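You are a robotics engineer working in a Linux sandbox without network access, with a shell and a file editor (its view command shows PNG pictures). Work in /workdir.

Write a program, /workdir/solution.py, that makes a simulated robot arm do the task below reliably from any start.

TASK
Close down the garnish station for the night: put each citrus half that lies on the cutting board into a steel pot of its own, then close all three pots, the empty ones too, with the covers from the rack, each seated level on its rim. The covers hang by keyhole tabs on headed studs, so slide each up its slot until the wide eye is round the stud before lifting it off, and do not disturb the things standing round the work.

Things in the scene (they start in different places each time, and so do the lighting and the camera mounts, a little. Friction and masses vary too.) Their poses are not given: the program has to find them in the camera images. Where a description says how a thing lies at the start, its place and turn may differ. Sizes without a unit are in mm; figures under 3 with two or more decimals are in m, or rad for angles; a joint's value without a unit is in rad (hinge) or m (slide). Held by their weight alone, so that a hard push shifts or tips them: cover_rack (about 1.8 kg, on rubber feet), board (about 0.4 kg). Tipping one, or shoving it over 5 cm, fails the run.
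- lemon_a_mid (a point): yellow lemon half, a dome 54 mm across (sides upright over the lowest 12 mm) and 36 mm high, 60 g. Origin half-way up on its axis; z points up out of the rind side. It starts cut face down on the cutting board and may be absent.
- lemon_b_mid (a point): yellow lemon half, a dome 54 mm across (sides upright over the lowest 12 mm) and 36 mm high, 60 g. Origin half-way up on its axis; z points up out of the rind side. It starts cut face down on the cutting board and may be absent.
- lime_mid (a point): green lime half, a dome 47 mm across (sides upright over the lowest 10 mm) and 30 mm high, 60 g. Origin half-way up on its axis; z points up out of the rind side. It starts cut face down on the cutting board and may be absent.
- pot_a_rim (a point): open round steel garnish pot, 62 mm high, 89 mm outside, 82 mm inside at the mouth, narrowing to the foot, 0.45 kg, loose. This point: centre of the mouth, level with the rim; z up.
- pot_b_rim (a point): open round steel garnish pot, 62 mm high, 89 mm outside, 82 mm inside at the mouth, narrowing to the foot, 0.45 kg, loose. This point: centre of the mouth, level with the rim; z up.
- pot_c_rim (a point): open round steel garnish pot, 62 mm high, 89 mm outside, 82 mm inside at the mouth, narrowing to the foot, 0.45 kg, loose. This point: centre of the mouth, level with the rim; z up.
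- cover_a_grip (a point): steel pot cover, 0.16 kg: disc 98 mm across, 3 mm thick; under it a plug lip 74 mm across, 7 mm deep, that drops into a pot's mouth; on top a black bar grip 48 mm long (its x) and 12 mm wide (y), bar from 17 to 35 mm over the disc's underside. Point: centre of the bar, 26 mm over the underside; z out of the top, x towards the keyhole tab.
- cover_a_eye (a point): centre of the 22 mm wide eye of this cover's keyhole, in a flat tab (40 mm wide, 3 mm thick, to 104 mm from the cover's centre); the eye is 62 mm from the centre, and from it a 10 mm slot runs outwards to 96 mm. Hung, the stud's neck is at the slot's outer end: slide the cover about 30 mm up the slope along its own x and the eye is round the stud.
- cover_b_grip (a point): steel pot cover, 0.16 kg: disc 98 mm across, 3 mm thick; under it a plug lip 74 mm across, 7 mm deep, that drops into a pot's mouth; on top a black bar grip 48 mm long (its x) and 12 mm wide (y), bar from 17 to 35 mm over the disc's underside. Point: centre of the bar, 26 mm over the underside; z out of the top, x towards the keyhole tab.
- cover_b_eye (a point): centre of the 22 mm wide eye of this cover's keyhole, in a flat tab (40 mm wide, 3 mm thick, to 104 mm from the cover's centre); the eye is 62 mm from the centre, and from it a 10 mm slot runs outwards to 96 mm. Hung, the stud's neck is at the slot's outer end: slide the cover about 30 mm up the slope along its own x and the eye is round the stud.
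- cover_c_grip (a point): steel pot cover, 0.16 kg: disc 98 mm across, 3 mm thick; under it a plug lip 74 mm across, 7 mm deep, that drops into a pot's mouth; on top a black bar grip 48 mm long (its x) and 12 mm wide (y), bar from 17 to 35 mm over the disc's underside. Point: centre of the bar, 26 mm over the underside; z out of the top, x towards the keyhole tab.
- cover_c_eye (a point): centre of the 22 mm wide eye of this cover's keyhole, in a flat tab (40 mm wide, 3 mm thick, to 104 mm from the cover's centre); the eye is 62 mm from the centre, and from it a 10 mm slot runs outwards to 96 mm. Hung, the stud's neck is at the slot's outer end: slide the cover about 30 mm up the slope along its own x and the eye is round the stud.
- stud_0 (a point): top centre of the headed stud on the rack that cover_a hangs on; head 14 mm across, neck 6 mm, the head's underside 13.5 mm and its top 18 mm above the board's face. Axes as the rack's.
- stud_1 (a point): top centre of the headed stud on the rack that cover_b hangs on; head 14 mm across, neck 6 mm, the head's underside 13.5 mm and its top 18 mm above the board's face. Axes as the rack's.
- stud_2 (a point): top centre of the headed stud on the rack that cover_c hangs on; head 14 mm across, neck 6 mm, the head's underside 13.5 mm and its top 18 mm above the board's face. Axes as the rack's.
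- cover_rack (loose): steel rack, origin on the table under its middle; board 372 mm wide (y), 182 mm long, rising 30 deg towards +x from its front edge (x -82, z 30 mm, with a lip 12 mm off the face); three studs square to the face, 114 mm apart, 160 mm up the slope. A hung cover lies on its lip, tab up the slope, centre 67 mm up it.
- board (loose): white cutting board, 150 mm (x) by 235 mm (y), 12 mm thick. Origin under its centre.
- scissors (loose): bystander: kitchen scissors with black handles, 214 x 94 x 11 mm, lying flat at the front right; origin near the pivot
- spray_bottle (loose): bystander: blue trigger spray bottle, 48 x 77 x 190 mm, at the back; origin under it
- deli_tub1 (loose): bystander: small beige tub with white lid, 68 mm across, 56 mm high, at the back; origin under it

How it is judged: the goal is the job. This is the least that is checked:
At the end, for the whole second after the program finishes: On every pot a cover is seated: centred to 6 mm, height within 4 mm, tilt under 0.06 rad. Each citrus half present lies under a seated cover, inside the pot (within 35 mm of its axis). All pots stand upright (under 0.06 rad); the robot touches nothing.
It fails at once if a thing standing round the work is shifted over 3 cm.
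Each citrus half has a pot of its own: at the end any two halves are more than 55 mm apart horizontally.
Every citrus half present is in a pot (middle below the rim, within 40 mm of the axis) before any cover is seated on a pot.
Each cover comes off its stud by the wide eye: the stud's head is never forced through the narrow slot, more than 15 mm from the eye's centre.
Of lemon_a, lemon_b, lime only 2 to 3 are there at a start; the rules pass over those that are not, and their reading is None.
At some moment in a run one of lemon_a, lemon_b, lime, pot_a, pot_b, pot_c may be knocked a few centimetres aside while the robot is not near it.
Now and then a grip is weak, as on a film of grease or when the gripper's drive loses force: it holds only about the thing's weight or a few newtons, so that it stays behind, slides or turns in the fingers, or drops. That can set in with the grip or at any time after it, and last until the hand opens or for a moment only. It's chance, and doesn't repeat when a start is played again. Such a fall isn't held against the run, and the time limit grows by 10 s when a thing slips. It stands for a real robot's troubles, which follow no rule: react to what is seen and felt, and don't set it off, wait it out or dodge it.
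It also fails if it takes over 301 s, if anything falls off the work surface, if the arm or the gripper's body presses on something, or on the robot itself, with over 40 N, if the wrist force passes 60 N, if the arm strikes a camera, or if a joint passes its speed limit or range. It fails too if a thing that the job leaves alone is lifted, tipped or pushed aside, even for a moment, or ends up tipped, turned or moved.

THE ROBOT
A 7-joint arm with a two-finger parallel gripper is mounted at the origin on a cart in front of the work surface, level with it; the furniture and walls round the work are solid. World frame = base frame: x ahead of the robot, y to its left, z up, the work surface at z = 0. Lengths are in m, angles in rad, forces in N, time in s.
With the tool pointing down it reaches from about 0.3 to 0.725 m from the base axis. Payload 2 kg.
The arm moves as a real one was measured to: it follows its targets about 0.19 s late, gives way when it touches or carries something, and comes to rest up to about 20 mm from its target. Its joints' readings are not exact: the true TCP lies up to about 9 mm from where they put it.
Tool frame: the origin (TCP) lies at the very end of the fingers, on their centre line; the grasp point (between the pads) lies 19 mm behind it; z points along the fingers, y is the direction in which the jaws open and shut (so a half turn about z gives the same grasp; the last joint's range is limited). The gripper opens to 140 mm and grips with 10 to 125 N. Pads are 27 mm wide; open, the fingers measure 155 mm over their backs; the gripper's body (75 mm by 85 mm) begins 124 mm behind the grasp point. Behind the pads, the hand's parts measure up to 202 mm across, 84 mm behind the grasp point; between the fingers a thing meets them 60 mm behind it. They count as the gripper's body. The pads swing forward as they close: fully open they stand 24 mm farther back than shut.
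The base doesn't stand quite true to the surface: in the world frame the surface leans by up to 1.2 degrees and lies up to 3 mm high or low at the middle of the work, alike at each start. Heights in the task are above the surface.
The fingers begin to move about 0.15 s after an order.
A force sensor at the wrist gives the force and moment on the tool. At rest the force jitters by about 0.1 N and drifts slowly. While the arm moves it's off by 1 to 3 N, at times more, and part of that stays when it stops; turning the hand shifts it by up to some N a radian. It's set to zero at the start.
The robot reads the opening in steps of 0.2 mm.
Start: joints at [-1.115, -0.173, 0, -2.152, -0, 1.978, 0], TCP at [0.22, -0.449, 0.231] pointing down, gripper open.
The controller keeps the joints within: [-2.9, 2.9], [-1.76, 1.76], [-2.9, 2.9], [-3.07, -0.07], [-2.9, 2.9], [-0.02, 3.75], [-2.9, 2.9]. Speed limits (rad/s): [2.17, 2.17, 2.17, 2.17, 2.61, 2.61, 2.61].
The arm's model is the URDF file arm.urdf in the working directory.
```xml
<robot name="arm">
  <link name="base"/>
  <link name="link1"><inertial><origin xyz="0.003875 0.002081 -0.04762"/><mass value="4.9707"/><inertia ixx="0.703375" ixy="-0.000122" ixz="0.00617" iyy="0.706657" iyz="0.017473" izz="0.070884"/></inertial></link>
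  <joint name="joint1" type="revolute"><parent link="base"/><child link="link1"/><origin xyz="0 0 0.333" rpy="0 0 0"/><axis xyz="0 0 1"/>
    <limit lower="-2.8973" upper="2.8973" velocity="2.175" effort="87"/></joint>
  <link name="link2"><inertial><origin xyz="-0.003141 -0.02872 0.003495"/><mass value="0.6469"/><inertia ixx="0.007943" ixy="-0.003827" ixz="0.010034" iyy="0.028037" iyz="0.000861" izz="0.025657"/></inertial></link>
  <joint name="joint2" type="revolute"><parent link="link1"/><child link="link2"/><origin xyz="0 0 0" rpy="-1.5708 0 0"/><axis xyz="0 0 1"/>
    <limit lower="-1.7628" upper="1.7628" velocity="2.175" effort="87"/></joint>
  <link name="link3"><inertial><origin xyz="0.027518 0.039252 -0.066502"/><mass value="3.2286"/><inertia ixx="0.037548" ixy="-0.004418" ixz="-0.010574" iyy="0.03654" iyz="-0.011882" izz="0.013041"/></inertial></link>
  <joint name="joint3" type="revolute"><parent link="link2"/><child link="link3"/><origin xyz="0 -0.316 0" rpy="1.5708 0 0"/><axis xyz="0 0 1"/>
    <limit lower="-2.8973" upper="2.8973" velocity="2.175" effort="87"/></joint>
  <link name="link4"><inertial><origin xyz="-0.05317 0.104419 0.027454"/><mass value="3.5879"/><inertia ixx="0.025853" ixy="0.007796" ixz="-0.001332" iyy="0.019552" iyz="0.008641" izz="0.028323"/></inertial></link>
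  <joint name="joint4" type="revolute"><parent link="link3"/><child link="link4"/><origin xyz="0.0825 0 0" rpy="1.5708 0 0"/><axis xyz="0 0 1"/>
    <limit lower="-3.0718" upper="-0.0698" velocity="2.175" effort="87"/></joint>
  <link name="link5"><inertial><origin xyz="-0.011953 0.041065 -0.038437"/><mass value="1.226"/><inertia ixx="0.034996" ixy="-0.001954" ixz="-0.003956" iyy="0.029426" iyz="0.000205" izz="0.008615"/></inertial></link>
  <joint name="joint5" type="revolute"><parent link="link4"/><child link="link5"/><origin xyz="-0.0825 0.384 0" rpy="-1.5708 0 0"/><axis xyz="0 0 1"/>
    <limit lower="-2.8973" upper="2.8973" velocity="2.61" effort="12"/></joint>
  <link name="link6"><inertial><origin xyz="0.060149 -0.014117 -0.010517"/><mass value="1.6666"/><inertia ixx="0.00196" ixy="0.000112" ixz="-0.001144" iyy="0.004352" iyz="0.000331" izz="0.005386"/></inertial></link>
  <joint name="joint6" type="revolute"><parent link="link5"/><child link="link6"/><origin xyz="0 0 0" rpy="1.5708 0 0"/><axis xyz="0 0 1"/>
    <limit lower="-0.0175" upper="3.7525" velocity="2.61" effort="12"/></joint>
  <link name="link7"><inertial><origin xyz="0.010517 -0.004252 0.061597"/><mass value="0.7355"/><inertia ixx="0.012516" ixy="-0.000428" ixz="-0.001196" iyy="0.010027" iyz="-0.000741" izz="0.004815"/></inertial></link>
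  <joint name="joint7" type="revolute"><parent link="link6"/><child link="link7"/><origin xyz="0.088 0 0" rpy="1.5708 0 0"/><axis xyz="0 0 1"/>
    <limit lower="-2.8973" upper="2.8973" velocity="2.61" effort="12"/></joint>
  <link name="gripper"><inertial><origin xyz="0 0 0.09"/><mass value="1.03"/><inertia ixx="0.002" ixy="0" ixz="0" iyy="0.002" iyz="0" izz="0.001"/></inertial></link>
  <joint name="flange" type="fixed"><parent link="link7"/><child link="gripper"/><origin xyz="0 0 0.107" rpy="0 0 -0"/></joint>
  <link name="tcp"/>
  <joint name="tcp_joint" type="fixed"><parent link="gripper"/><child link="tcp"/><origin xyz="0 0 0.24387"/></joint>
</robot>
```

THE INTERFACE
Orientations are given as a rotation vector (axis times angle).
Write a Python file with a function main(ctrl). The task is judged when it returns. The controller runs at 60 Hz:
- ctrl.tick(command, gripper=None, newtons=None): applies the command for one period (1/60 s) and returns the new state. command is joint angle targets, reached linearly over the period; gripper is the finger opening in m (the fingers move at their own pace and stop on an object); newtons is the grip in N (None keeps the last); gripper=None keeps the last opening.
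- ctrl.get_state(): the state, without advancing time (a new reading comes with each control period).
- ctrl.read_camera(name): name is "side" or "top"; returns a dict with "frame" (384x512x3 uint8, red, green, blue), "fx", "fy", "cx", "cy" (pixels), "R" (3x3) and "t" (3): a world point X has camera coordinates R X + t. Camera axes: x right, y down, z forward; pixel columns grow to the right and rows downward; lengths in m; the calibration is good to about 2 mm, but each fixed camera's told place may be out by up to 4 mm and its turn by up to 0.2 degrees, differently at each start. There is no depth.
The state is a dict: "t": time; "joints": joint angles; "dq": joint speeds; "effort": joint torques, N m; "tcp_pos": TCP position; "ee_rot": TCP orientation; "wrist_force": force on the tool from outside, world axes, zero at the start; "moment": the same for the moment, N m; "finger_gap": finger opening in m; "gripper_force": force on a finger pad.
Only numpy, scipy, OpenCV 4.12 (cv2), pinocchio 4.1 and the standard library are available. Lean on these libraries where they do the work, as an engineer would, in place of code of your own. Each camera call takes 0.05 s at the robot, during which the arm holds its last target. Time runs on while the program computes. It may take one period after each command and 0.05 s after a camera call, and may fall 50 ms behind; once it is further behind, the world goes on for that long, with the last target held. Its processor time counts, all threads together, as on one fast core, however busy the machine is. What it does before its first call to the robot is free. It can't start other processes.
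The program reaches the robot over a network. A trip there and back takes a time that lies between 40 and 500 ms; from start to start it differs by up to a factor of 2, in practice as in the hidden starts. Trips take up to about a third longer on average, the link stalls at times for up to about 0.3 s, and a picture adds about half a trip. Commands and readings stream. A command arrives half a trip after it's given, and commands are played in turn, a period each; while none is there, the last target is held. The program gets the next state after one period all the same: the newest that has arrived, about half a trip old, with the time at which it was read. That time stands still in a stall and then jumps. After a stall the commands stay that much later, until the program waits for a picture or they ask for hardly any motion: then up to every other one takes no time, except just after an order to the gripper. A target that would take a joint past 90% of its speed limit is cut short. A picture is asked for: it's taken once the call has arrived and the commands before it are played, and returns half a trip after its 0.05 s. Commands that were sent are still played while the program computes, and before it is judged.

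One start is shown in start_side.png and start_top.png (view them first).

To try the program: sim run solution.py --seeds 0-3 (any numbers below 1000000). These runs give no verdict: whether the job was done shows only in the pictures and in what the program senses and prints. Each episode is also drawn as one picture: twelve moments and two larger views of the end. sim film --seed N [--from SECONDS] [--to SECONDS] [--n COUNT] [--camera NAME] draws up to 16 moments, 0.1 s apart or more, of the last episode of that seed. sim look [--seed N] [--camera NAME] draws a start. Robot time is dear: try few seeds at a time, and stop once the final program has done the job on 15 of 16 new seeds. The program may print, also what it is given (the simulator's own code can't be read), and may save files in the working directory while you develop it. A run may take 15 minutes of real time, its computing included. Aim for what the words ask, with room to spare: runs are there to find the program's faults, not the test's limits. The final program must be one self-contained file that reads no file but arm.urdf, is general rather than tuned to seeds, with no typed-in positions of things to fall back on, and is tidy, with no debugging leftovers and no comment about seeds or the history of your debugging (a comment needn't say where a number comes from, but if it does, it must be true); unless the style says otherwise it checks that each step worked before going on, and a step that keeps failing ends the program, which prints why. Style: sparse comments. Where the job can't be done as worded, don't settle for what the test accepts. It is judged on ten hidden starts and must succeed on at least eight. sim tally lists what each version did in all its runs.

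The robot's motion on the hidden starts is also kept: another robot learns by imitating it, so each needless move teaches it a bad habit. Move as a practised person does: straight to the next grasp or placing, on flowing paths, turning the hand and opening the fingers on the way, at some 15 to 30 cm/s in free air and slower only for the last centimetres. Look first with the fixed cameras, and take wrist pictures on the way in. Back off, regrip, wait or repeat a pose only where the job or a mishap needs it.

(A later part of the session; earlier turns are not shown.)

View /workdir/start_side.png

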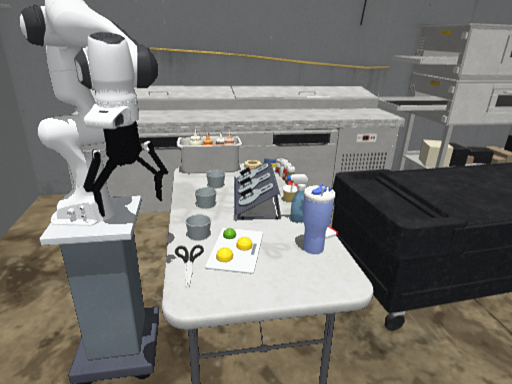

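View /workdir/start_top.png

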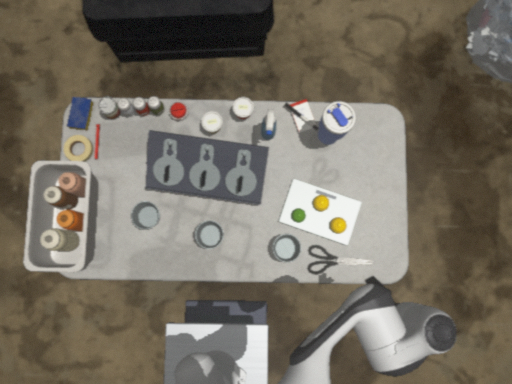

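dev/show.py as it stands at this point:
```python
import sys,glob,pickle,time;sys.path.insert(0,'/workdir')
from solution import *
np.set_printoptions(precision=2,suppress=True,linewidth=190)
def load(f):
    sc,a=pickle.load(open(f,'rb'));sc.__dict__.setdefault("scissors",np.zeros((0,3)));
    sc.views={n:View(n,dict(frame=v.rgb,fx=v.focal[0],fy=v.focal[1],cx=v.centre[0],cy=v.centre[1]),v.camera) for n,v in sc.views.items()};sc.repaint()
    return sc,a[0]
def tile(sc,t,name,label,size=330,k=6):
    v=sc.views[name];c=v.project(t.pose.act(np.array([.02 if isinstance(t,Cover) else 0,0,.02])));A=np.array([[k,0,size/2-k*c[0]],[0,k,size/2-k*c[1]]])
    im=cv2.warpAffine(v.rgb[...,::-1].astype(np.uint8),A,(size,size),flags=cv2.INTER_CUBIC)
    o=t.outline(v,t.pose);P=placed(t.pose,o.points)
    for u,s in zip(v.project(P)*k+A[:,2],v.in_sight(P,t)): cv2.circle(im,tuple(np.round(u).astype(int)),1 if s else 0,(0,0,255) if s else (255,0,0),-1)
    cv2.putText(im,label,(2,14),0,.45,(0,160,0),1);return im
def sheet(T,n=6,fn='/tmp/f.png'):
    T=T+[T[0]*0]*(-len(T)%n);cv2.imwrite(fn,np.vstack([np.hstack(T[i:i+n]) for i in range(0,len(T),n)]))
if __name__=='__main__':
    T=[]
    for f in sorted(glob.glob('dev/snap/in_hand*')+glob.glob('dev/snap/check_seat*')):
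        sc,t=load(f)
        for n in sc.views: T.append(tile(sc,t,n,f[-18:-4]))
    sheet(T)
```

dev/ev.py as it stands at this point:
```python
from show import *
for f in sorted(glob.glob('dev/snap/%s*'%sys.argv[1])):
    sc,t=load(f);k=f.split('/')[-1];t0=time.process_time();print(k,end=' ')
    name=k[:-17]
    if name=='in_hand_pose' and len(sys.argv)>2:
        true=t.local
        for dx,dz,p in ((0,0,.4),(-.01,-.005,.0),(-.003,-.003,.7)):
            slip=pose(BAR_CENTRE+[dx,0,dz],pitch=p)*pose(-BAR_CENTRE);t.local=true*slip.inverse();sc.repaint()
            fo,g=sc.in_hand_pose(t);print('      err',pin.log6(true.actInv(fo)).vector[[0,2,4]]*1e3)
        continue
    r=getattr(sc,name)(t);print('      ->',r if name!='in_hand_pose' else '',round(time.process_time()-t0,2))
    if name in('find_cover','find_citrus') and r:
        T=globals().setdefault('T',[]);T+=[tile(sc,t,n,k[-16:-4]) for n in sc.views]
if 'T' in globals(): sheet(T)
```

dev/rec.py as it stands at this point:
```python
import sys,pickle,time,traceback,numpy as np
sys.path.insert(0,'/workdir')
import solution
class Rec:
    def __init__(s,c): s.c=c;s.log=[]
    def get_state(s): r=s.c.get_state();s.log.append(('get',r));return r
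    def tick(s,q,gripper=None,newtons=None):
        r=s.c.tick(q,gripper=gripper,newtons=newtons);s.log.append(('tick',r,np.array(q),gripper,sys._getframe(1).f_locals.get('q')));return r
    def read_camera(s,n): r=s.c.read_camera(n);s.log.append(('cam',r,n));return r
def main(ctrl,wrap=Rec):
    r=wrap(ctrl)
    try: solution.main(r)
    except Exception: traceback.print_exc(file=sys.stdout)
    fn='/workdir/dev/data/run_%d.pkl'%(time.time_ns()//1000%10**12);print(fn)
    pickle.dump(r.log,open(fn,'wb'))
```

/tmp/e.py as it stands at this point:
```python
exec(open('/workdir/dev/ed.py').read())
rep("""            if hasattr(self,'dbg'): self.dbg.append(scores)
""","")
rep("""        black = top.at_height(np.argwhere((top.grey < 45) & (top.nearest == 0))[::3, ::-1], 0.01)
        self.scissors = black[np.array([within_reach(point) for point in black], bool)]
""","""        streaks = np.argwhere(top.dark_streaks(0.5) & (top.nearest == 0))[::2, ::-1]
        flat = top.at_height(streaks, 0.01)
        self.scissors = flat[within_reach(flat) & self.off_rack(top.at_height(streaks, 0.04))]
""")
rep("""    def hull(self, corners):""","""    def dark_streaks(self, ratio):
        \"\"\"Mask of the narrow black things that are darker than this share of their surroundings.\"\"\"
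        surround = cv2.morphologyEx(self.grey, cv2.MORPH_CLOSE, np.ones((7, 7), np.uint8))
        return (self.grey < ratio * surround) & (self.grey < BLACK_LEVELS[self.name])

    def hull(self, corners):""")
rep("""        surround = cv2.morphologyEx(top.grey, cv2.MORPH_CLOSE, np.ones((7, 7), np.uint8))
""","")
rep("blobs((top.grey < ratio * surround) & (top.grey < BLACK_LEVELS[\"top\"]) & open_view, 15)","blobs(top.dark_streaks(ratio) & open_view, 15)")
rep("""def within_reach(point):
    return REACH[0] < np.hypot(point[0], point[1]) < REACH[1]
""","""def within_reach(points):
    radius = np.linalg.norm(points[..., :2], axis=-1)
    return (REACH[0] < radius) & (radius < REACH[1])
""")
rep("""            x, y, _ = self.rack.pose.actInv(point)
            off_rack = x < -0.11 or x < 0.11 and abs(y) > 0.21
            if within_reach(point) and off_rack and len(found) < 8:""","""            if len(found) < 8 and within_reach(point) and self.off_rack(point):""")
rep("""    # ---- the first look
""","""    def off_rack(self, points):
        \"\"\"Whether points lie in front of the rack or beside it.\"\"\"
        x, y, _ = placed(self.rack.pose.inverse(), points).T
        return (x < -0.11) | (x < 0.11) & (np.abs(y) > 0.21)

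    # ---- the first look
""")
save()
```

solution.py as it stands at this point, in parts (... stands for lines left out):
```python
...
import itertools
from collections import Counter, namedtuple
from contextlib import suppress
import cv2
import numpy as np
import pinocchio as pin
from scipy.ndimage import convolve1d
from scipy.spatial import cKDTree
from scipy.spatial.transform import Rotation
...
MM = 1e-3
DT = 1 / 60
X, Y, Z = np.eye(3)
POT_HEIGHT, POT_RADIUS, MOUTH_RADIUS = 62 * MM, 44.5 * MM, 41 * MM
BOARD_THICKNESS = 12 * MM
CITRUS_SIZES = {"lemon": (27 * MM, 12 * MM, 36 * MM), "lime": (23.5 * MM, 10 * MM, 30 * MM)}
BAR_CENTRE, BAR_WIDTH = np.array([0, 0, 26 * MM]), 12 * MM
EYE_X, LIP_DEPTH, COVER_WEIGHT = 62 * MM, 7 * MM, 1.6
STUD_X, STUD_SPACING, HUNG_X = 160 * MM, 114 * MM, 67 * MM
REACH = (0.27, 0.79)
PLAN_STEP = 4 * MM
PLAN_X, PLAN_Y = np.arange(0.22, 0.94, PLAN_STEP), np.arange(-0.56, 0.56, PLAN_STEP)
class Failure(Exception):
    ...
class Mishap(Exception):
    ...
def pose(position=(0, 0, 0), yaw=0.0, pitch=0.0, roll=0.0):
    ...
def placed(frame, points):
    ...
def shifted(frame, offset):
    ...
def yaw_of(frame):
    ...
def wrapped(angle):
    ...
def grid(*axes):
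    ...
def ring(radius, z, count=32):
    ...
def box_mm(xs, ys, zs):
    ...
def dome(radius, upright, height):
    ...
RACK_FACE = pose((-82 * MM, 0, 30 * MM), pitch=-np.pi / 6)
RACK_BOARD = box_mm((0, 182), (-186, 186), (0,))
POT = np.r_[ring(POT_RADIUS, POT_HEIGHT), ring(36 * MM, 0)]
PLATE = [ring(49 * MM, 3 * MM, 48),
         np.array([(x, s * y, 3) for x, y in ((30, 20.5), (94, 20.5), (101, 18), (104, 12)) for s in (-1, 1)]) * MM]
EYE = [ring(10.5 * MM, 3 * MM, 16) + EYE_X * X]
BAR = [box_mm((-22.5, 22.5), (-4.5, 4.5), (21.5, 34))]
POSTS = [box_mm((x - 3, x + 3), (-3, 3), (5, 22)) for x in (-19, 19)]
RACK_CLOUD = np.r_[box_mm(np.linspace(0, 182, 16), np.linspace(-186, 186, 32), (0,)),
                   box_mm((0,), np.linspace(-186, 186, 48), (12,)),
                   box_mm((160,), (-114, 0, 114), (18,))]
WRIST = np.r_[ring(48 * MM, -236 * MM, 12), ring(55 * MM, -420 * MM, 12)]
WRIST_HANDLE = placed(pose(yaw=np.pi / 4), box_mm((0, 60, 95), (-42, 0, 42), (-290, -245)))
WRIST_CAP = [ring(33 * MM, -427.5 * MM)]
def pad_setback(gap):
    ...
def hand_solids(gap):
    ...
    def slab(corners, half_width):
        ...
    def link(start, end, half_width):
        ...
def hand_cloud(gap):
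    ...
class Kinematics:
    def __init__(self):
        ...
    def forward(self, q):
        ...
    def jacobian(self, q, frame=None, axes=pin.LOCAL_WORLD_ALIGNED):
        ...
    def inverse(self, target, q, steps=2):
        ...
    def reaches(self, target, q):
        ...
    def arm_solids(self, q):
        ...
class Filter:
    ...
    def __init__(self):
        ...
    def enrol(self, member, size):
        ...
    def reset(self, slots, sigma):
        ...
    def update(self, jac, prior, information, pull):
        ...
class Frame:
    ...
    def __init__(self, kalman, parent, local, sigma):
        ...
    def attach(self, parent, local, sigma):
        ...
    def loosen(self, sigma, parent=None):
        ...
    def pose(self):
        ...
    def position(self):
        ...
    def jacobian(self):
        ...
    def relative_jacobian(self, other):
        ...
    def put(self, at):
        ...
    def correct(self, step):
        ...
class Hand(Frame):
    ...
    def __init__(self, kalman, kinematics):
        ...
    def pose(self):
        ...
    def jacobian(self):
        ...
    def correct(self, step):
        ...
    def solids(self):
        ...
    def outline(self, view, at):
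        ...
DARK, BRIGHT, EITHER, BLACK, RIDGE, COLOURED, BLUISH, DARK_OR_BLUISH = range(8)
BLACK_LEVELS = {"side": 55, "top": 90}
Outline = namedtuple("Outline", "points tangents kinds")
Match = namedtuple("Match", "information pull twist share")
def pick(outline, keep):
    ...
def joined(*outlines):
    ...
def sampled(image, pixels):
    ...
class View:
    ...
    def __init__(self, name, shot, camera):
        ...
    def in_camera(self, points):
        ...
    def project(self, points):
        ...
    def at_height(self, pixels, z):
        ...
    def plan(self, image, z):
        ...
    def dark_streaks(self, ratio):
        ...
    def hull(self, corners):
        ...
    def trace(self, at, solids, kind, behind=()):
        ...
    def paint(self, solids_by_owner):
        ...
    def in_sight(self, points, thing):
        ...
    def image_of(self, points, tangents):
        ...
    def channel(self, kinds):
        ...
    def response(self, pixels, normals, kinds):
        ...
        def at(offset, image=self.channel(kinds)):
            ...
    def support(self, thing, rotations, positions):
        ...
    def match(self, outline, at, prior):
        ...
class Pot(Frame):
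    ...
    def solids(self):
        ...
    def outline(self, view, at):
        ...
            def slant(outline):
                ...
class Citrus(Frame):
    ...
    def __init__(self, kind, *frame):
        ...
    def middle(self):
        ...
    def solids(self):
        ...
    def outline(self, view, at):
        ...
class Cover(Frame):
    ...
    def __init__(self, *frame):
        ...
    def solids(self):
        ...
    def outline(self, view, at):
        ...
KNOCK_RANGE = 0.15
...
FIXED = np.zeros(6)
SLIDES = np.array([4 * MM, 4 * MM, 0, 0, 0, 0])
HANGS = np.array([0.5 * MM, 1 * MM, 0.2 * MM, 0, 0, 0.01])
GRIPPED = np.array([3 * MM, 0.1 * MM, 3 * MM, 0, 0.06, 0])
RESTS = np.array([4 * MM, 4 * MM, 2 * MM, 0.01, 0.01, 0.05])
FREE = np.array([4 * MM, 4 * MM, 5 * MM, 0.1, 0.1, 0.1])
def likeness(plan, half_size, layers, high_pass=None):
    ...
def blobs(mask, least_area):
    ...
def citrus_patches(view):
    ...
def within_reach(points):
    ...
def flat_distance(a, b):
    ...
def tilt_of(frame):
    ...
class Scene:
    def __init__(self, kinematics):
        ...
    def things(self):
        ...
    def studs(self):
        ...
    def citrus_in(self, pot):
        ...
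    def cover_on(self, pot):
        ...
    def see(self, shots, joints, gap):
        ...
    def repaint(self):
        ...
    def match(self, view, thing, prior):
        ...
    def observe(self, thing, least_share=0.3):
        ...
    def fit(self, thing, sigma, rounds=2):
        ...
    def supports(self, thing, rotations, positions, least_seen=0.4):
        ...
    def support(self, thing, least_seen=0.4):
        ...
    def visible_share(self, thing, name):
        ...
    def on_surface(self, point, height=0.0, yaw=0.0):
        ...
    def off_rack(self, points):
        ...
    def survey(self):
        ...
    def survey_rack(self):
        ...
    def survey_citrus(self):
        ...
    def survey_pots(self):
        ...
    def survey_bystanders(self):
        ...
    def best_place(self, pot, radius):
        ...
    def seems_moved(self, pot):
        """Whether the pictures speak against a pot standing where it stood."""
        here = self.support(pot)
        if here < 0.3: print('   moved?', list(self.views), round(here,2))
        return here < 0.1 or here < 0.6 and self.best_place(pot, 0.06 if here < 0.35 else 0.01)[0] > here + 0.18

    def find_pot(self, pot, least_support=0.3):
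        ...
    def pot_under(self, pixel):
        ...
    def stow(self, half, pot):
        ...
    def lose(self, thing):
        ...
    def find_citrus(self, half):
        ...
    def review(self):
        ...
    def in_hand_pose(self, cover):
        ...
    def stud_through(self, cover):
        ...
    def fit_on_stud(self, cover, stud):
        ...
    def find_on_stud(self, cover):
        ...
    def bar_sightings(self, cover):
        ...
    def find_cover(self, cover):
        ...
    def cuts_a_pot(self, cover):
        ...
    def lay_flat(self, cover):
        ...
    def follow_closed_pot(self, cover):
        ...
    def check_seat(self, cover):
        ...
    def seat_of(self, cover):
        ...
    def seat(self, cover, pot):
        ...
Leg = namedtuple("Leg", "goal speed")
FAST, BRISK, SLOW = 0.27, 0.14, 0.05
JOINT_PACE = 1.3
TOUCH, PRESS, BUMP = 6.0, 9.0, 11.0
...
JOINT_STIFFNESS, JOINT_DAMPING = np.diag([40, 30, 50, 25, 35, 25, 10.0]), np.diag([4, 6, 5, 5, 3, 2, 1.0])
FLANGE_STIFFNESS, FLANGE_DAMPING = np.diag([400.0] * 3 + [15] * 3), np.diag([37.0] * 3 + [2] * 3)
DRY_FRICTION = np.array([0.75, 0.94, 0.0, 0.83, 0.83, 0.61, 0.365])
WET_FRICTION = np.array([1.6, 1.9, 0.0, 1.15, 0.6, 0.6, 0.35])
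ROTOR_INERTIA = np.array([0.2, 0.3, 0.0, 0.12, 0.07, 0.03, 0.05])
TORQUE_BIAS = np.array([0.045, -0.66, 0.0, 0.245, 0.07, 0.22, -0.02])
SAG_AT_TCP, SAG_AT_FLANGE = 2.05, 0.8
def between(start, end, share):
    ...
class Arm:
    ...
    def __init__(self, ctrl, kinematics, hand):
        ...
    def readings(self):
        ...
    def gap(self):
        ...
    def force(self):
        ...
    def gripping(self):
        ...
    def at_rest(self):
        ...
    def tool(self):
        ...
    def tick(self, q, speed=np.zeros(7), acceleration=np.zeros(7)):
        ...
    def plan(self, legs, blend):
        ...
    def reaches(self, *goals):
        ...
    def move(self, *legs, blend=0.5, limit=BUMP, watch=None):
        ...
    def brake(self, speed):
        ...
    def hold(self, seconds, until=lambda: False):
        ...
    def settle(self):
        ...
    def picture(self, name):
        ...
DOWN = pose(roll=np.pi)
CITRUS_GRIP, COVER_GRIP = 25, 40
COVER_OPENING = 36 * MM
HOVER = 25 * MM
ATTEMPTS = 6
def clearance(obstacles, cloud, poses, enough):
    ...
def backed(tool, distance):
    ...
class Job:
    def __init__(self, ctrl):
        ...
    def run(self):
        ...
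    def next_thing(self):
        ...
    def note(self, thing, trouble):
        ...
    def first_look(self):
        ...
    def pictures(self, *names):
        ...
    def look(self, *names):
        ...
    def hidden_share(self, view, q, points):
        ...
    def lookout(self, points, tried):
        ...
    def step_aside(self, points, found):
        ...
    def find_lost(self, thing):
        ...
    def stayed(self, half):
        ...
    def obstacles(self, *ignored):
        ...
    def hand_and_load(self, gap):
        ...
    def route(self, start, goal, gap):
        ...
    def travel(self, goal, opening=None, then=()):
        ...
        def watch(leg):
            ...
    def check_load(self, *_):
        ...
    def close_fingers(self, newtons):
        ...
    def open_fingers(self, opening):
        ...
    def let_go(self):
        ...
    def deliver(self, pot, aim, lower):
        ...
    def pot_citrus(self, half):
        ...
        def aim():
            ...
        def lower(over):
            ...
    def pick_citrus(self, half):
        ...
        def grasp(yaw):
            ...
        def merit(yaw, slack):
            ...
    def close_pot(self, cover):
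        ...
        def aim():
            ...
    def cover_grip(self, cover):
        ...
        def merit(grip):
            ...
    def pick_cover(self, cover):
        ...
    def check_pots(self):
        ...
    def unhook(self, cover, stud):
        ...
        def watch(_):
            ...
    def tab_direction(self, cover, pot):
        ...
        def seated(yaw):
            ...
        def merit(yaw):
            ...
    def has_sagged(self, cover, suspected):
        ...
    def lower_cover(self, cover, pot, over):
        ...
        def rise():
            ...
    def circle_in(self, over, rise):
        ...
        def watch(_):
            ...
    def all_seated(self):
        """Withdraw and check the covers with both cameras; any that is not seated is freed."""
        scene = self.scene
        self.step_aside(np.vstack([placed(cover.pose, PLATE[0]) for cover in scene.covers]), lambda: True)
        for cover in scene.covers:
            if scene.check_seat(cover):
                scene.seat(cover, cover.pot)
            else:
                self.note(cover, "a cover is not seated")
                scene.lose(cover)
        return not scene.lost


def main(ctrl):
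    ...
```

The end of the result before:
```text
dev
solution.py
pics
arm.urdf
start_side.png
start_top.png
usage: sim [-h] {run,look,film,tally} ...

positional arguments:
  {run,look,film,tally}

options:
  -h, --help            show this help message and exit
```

```bash
cd /workdir && cat > dev/sm.py <<'E'
from show import *
T=[]
for f in sorted(glob.glob('dev/snap/seems_moved*')):
    sc,t=load(f);s=sc.support(t)
    if s<.36:
        vs=sc.visible_share(t,'side');b=sc.best_place(t,.06);b2=sc.best_place(t,.15)
        print(f[-16:],round(s,2),round(vs,2),round(sc.support(t,0.05),2),round(b[0],2),round(b2[0],2),(b2[1].translation-t.position)*1e3);T.append(tile(sc,t,'side',f[-16:-4]))
sheet(T)
E
python dev/sm.py | grep -v moved\?
```

View /tmp/f.png

```text
1267_044.4_0.pkl 0.33 0.57 0.33 0.29 0.29 [-3.    2.    0.02]
1867_043.0_0.pkl 0.03 0.51 0.03 0.36 0.36 [-10.  -13.   -0.1]
2237_035.5_1.pkl 0.3 0.58 0.3 0.25 0.24 [-93.5   73.     0.85]
4086_043.6_2.pkl 0.24 0.6 0.24 0.29 0.29 [-5.    3.5   0.05]
4750_014.6_0.pkl 0.36 0.65 0.36 0.33 0.33 [ 1.5  -8.   -0.07]
4750_021.6_2.pkl 0.27 0.57 0.27 0.25 0.25 [-0.  25.   0.2]
4750_028.7_1.pkl 0.35 0.6 0.35 0.3 0.3 [ 0.   -6.5  -0.05]
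8419_007.4_2.pkl 0.34 0.64 0.34 0.29 0.37 [-85.   -98.5   -0.62]
8419_036.3_0.pkl 0.12 0.67 0.12 0.28 0.28 [-8.   23.    0.16]
8419_047.7_2.pkl 0.33 0.59 0.33 0.25 0.28 [  94.5  -120.     -0.62]
8419_054.8_1.pkl 0.35 0.52 0.35 0.26 0.26 [ 0.   -2.   -0.01]
9445_007.5_2.pkl 0.26 0.66 0.26 0.26 0.49 [ -91.49 -121.5    -0.44]
9445_017.0_1.pkl 0.36 0.64 0.36 0.34 0.34 [1.5  2.   0.01]
9445_025.6_0.pkl 0.36 0.65 0.36 0.31 0.31 [-0.   0.5  0. ]
9445_032.6_2.pkl 0.26 0.58 0.26 0.23 0.36 [137.99  63.51  -0.46]
9445_040.0_1.pkl 0.06 0.52 0.06 0.25 0.25 [-18.5   46.5    0.57]
9657_046.1_1.pkl 0.02 0.57 0.02 0.27 0.27 [ 25.   -33.5   -0.29]
```

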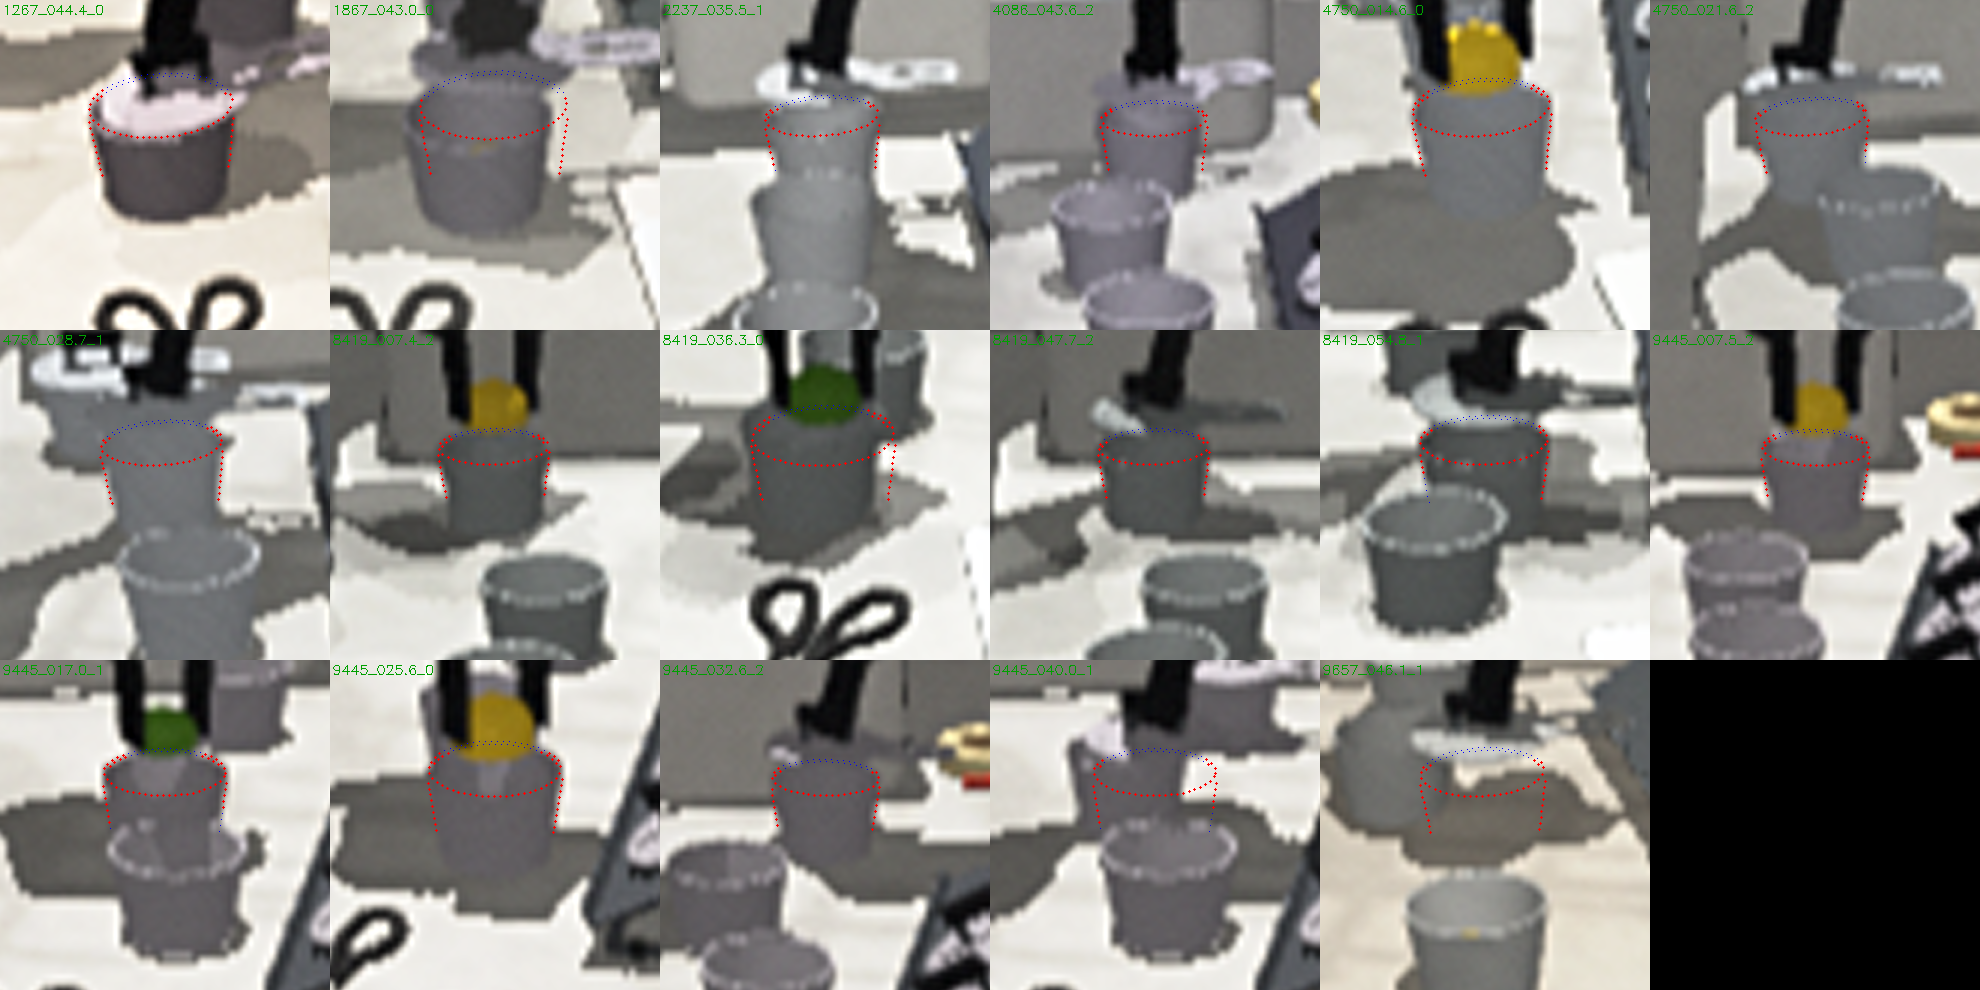

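```bash
cd /workdir && cat > /tmp/e.py <<'E'
exec(open('/workdir/dev/ed.py').read())
rep("return here < 0.1 or here < 0.6","return here < 0.15 or here < 0.6")
rep("""        self.step_aside(np.vstack([placed(cover.pose, PLATE[0]) for cover in scene.covers]), lambda: True)
""","""        if not self.step_aside(np.vstack([placed(cover.pose, PLATE[0]) for cover in scene.covers]), lambda: True):
            raise Failure("there is no place to withdraw to")
""")
save()
E
python /tmp/e.py; python dev/ev.py check_seat_[489] | grep -E "final|seat \[|->" | paste - - - | cut -c1-150; ls pics | tail -40; sim look --seed 105 --camera top
```

```text
check_seat_4086_068.0_0.pkl    final 0.73	   seat [ 2.3 -0.5 60.7] 0.015	      -> True 0.05
check_seat_4086_068.0_1.pkl    final 0.69	   seat [ 0.5  0.2 60.9] 0.034	      -> True 0.03
check_seat_4086_068.0_2.pkl    final 0.73	   seat [ 0.5 -1.  61.3] 0.015	      -> True 0.01
check_seat_4750_038.7_0.pkl    final 0.73	   seat [ 1.2 -0.8 61.6] 0.014	      -> True 0.01
check_seat_4750_038.7_1.pkl    final 0.73	   seat [ 2.1 -0.5 60.8] 0.026	      -> True 0.01
check_seat_4750_038.7_2.pkl    final 0.72	   seat [-0.3 -0.3 61.5] 0.016	      -> True 0.01
check_seat_8419_070.6_0.pkl    final 0.66	   seat [ 1.5  0.5 60.6] 0.032	      -> True 0.01
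check_seat_8419_070.6_1.pkl    final 0.63	   seat [ 3.7  0.1 60.4] 0.002	      -> True 0.01
check_seat_8419_070.6_2.pkl    final 0.73	   seat [ 2.9  1.1 62.1] 0.024	      -> True 0.01
film_11_0.png
film_11_1.png
film_15_0.png
film_15_1.png
film_15_2.png
film_15_3.png
film_19_0.png
film_19_1.png
film_19_2.png
film_19_3.png
film_23_4.png
film_23_5.png
film_23_6.png
film_23_7.png
film_9_0.png
look_1.png
look_2.png
look_3.png
look_4.png
picture: /workdir/pics/look_5.png
```

```bash
cd /workdir && ls -la --time-style=full-iso pics | grep -E "_1[012][0-9]\.png" | awk '{print $7,$9}' | sort | cat -n
```

```bash
cd /workdir && for s in 105 110 111 117 123; do sim look --seed $s --camera top; done; python - <<'E'
import cv2,numpy as np
I=[cv2.imread(f'/workdir/pics/look_{i}.png') for i in range(6,11)]
cv2.imwrite('/tmp/f.png',np.hstack([cv2.resize(i,(400,300)) for i in I]))
E
```

View /tmp/f.png

```text
picture: /workdir/pics/look_6.png
picture: /workdir/pics/look_7.png
picture: /workdir/pics/look_8.png
picture: /workdir/pics/look_9.png
picture: /workdir/pics/look_10.png
```

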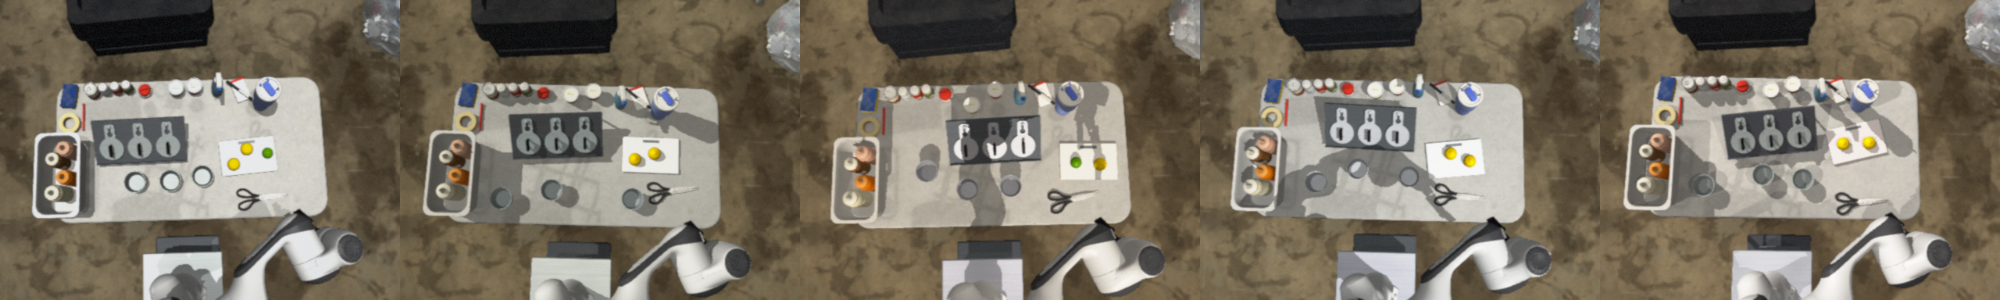

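```bash
cd /workdir && sim run dev/rec.py --seeds 110,111,117,123 2>&1 | cut -c1-170
```

```text
seed 110: ran (40.1 s, 0.53 s of it while the program computed)
  peaks (forces smoothed over 0.04 s; joint_speed as a share of its limit): {'wrist_N': 7.78, 'joint_speed': 0.53}
  printed:
      citrus grip 4.0 51.4 [ -0.7  -0.1 -11.8]
      citrus grip 11.7 51.6 [  0.2   0.4 -12.2]
      cover grip 18.4 10.1 [ 3.1 -1.3 13.7] [-2.   1.2  1.5]
       on stud 0.67 [ 98.2 113.    6.1]
      eye 1.0 [ 0.4 -0.2  0.4] [ 0.1  1.1 -1.7]
       in hand 0.35 -0.0 [  1.2  -1.6 -21.1]
      lowered 22.5 -0.7 4.9 [ 0.8 -0.1 61.3]
      cover grip 25.6 10.1 [ 2.9 -0.6 13.5] [-1.6  1.4  2.4]
       on stud 0.68 [98.6 -0.3  7. ]
      eye 0.7 [0.1 0.  0. ] [-0.1  1.  -1.5]
      lowered 29.5 -1.1 5.5 [ 1.  -0.1 60.9]
      cover grip 32.4 10.4 [ 3.  -0.2 13.4] [-1.8  0.7  2.4]
       on stud 0.83 [  99.1 -114.2    7. ]
      eye 0.4 [-0.7  0.3 -0.6] [ 0.2  1.2 -1. ]
       in hand 0.38 0.08 [ 1.7  0.3 40.5]
      lowered 36.7 -1.9 3.7 [ 1.1 -0.2 60.1]
       final 0.65
       seat [ 2.  -1.5 59.4] 0.013
       final 0.67
       seat [ 2.5 -1.2 60.7] 0.021
       final 0.65
       seat [ 2.2 -0.9 60.3] 0.019
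    Done: the citrus is in the pots and all three covers are seated.
    /workdir/dev/data/run_219956866161.pkl
seed 111: ran (44.69 s, 0.49 s of it while the program computed)
  peaks (forces smoothed over 0.04 s; joint_speed as a share of its limit): {'wrist_N': 7.88, 'joint_speed': 0.51}
  printed:
      citrus grip 3.9 44.3 [-0.4  0.  -9.3]
      citrus grip 12.7 51.4 [  0.1   0.3 -11.8]
    13.6 s: the thing slipped out of the fingers
      citrus grip 16.8 51.2 [  0.4   0.7 -12. ]
      cover grip 23.3 10.1 [ 3.  -1.  13.7] [-1.7  1.1  2.5]
       on stud 0.5 [ 98.2 112.8   5.2]
      eye -0.3 [-0.1  0.1 -0.1] [-0.1  0.5 -1.3]
       in hand 0.4 0.05 [-0.7 -3.  25.9]
      lowered 27.2 0.2 4.9 [ 1.   0.1 62.2]
      cover grip 30.4 10.1 [ 3.2 -0.2 13.4] [-2.3  0.2  3.1]
       on stud 0.67 [98.4 -0.4  6.6]
      eye 0.3 [-0.1  0.2 -0.1] [-0.3  0.4 -1.4]
       in hand 0.45 -0.01 [ 0.4 -3.2  9. ]
      lowered 34.4 -0.7 5.5 [ 1.2 -0.2 61.3]
      cover grip 37.4 10.1 [ 3.2 -0.2 13.4] [-2.   0.1  2.9]
       on stud 0.69 [  99.2 -114.2    6.9]
      eye 0.5 [-0.7  0.  -0.6] [-0.2  0.2 -1.4]
      lowered 41.3 -0.8 5.2 [ 1.2 -0.2 61.2]
       final 0.81
       seat [ 1.9 -1.9 61. ] 0.015
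       final 0.63
       seat [ 2.1 -1.9 59.8] 0.008
       final 0.66
       seat [ 1.8 -2.5 60.9] 0.009
    Done: the citrus is in the pots and all three covers are seated.
    /workdir/dev/data/run_219971545806.pkl
seed 117: ran (39.16 s, 0.58 s of it while the program computed)
  peaks (forces smoothed over 0.04 s; joint_speed as a share of its limit): {'wrist_N': 7.97, 'joint_speed': 0.47}
  printed:
      citrus grip 4.0 51.4 [ -0.2   0.3 -12.1]
      citrus grip 11.9 51.6 [ -0.1   0.1 -12.2]
      cover grip 18.1 10.1 [ 3.1 -0.8 13.5] [-1.8  0.9  2.2]
       on stud 0.68 [ 96.8 113.6   6.6]
      eye -1.1 [ 0.3  0.3 -0. ] [ 0.   0.9 -1.3]
       in hand 0.48 -0.03 [  0.2  -1.2 -11.6]
      lowered 22.2 0.1 5.1 [ 1.2 -0.2 62.1]
      cover grip 25.3 10.1 [ 2.9 -0.5 13.5] [-1.6  1.   2.7]
       on stud 0.75 [98.6 -0.1  7.5]
      eye 0.1 [-0.3 -0.1 -0.4] [-0.1  0.8 -1.1]
       in hand 0.44 -0.04 [-0.3 -1.8 -4.9]
      lowered 29.1 -0.1 5.4 [ 1.2 -0.2 61.9]
      cover grip 31.8 10.1 [ 2.8 -0.1 13.4] [-1.9  0.9  2.7]
       on stud 0.74 [  97.9 -114.1    7. ]
      eye -0.5 [-0.3  0.3 -0.4] [-0.   0.8 -1.2]
       in hand 0.48 0.01 [  0.5  -1.4 -32.4]
      lowered 35.7 -0.5 5.1 [ 1.2 -0.3 61.5]
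       final 0.66
       seat [ 2.1 -0.2 60.9] 0.02
       final 0.64
       seat [ 2.2 -0.4 62.2] 0.01
       final 0.63
       seat [ 2.2 -0.5 62. ] 0.007
    Done: the citrus is in the pots and all three covers are seated.
    /workdir/dev/data/run_219953487743.pkl
seed 123: ran (39.5 s, 0.39 s of it while the program computed)
  peaks (forces smoothed over 0.04 s; joint_speed as a share of its limit): {'wrist_N': 7.55, 'joint_speed': 0.55}
  printed:
      citrus grip 4.1 51.4 [ -0.4   0.  -12. ]
      citrus grip 11.9 51.4 [  0.3   0.4 -12. ]
      cover grip 18.4 10.1 [ 3.  -1.1 13.6] [-2.2 -0.5  2.3]
       on stud 0.75 [ 99.1 113.6   6.6]
      eye 0.3 [-0.4  0.3 -0.4] [-0.4 -0.6 -1.9]
      lowered 22.5 -1.1 4.1 [ 1.3 -0.  60.9]
      cover grip 25.7 10.1 [ 3.  -0.4 13.5] [-0.9 -0.5  0.5]
       on stud 0.81 [99.8  0.1  7.8]
      eye 0.8 [-0.9  0.4 -0.7] [-0.3 -0.5 -1.5]
      lowered 29.4 -1.2 4.5 [ 1.4 -0.4 60.8]
      cover grip 32.2 10.1 [ 2.9 -0.1 13.4] [-1.8 -0.2  1.7]
       on stud 0.86 [  98.8 -114.     7.8]
      eye -0.2 [-0.9  0.2 -0.8] [-0.4 -0.5 -1.8]
      lowered 36.1 -2.3 3.1 [ 1.  -0.2 59.7]
       final 0.72
       seat [ 1.9 -0.3 60.7] 0.019
       final 0.74
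       seat [ 2.1 -0.4 60.9] 0.026
       final 0.76
       seat [ 2.3 -1.4 59.6] 0.006
    Done: the citrus is in the pots and all three covers are seated.
    /workdir/dev/data/run_219961467764.pkl
seed 110 drawn, picture: /workdir/pics/film_51_110.png
seed 111 drawn, picture: /workdir/pics/film_51_111.png
seed 117 drawn, picture: /workdir/pics/film_51_117.png
seed 123 drawn, picture: /workdir/pics/film_51_123.png
4 run
```

View /workdir/pics/film_51_111.png

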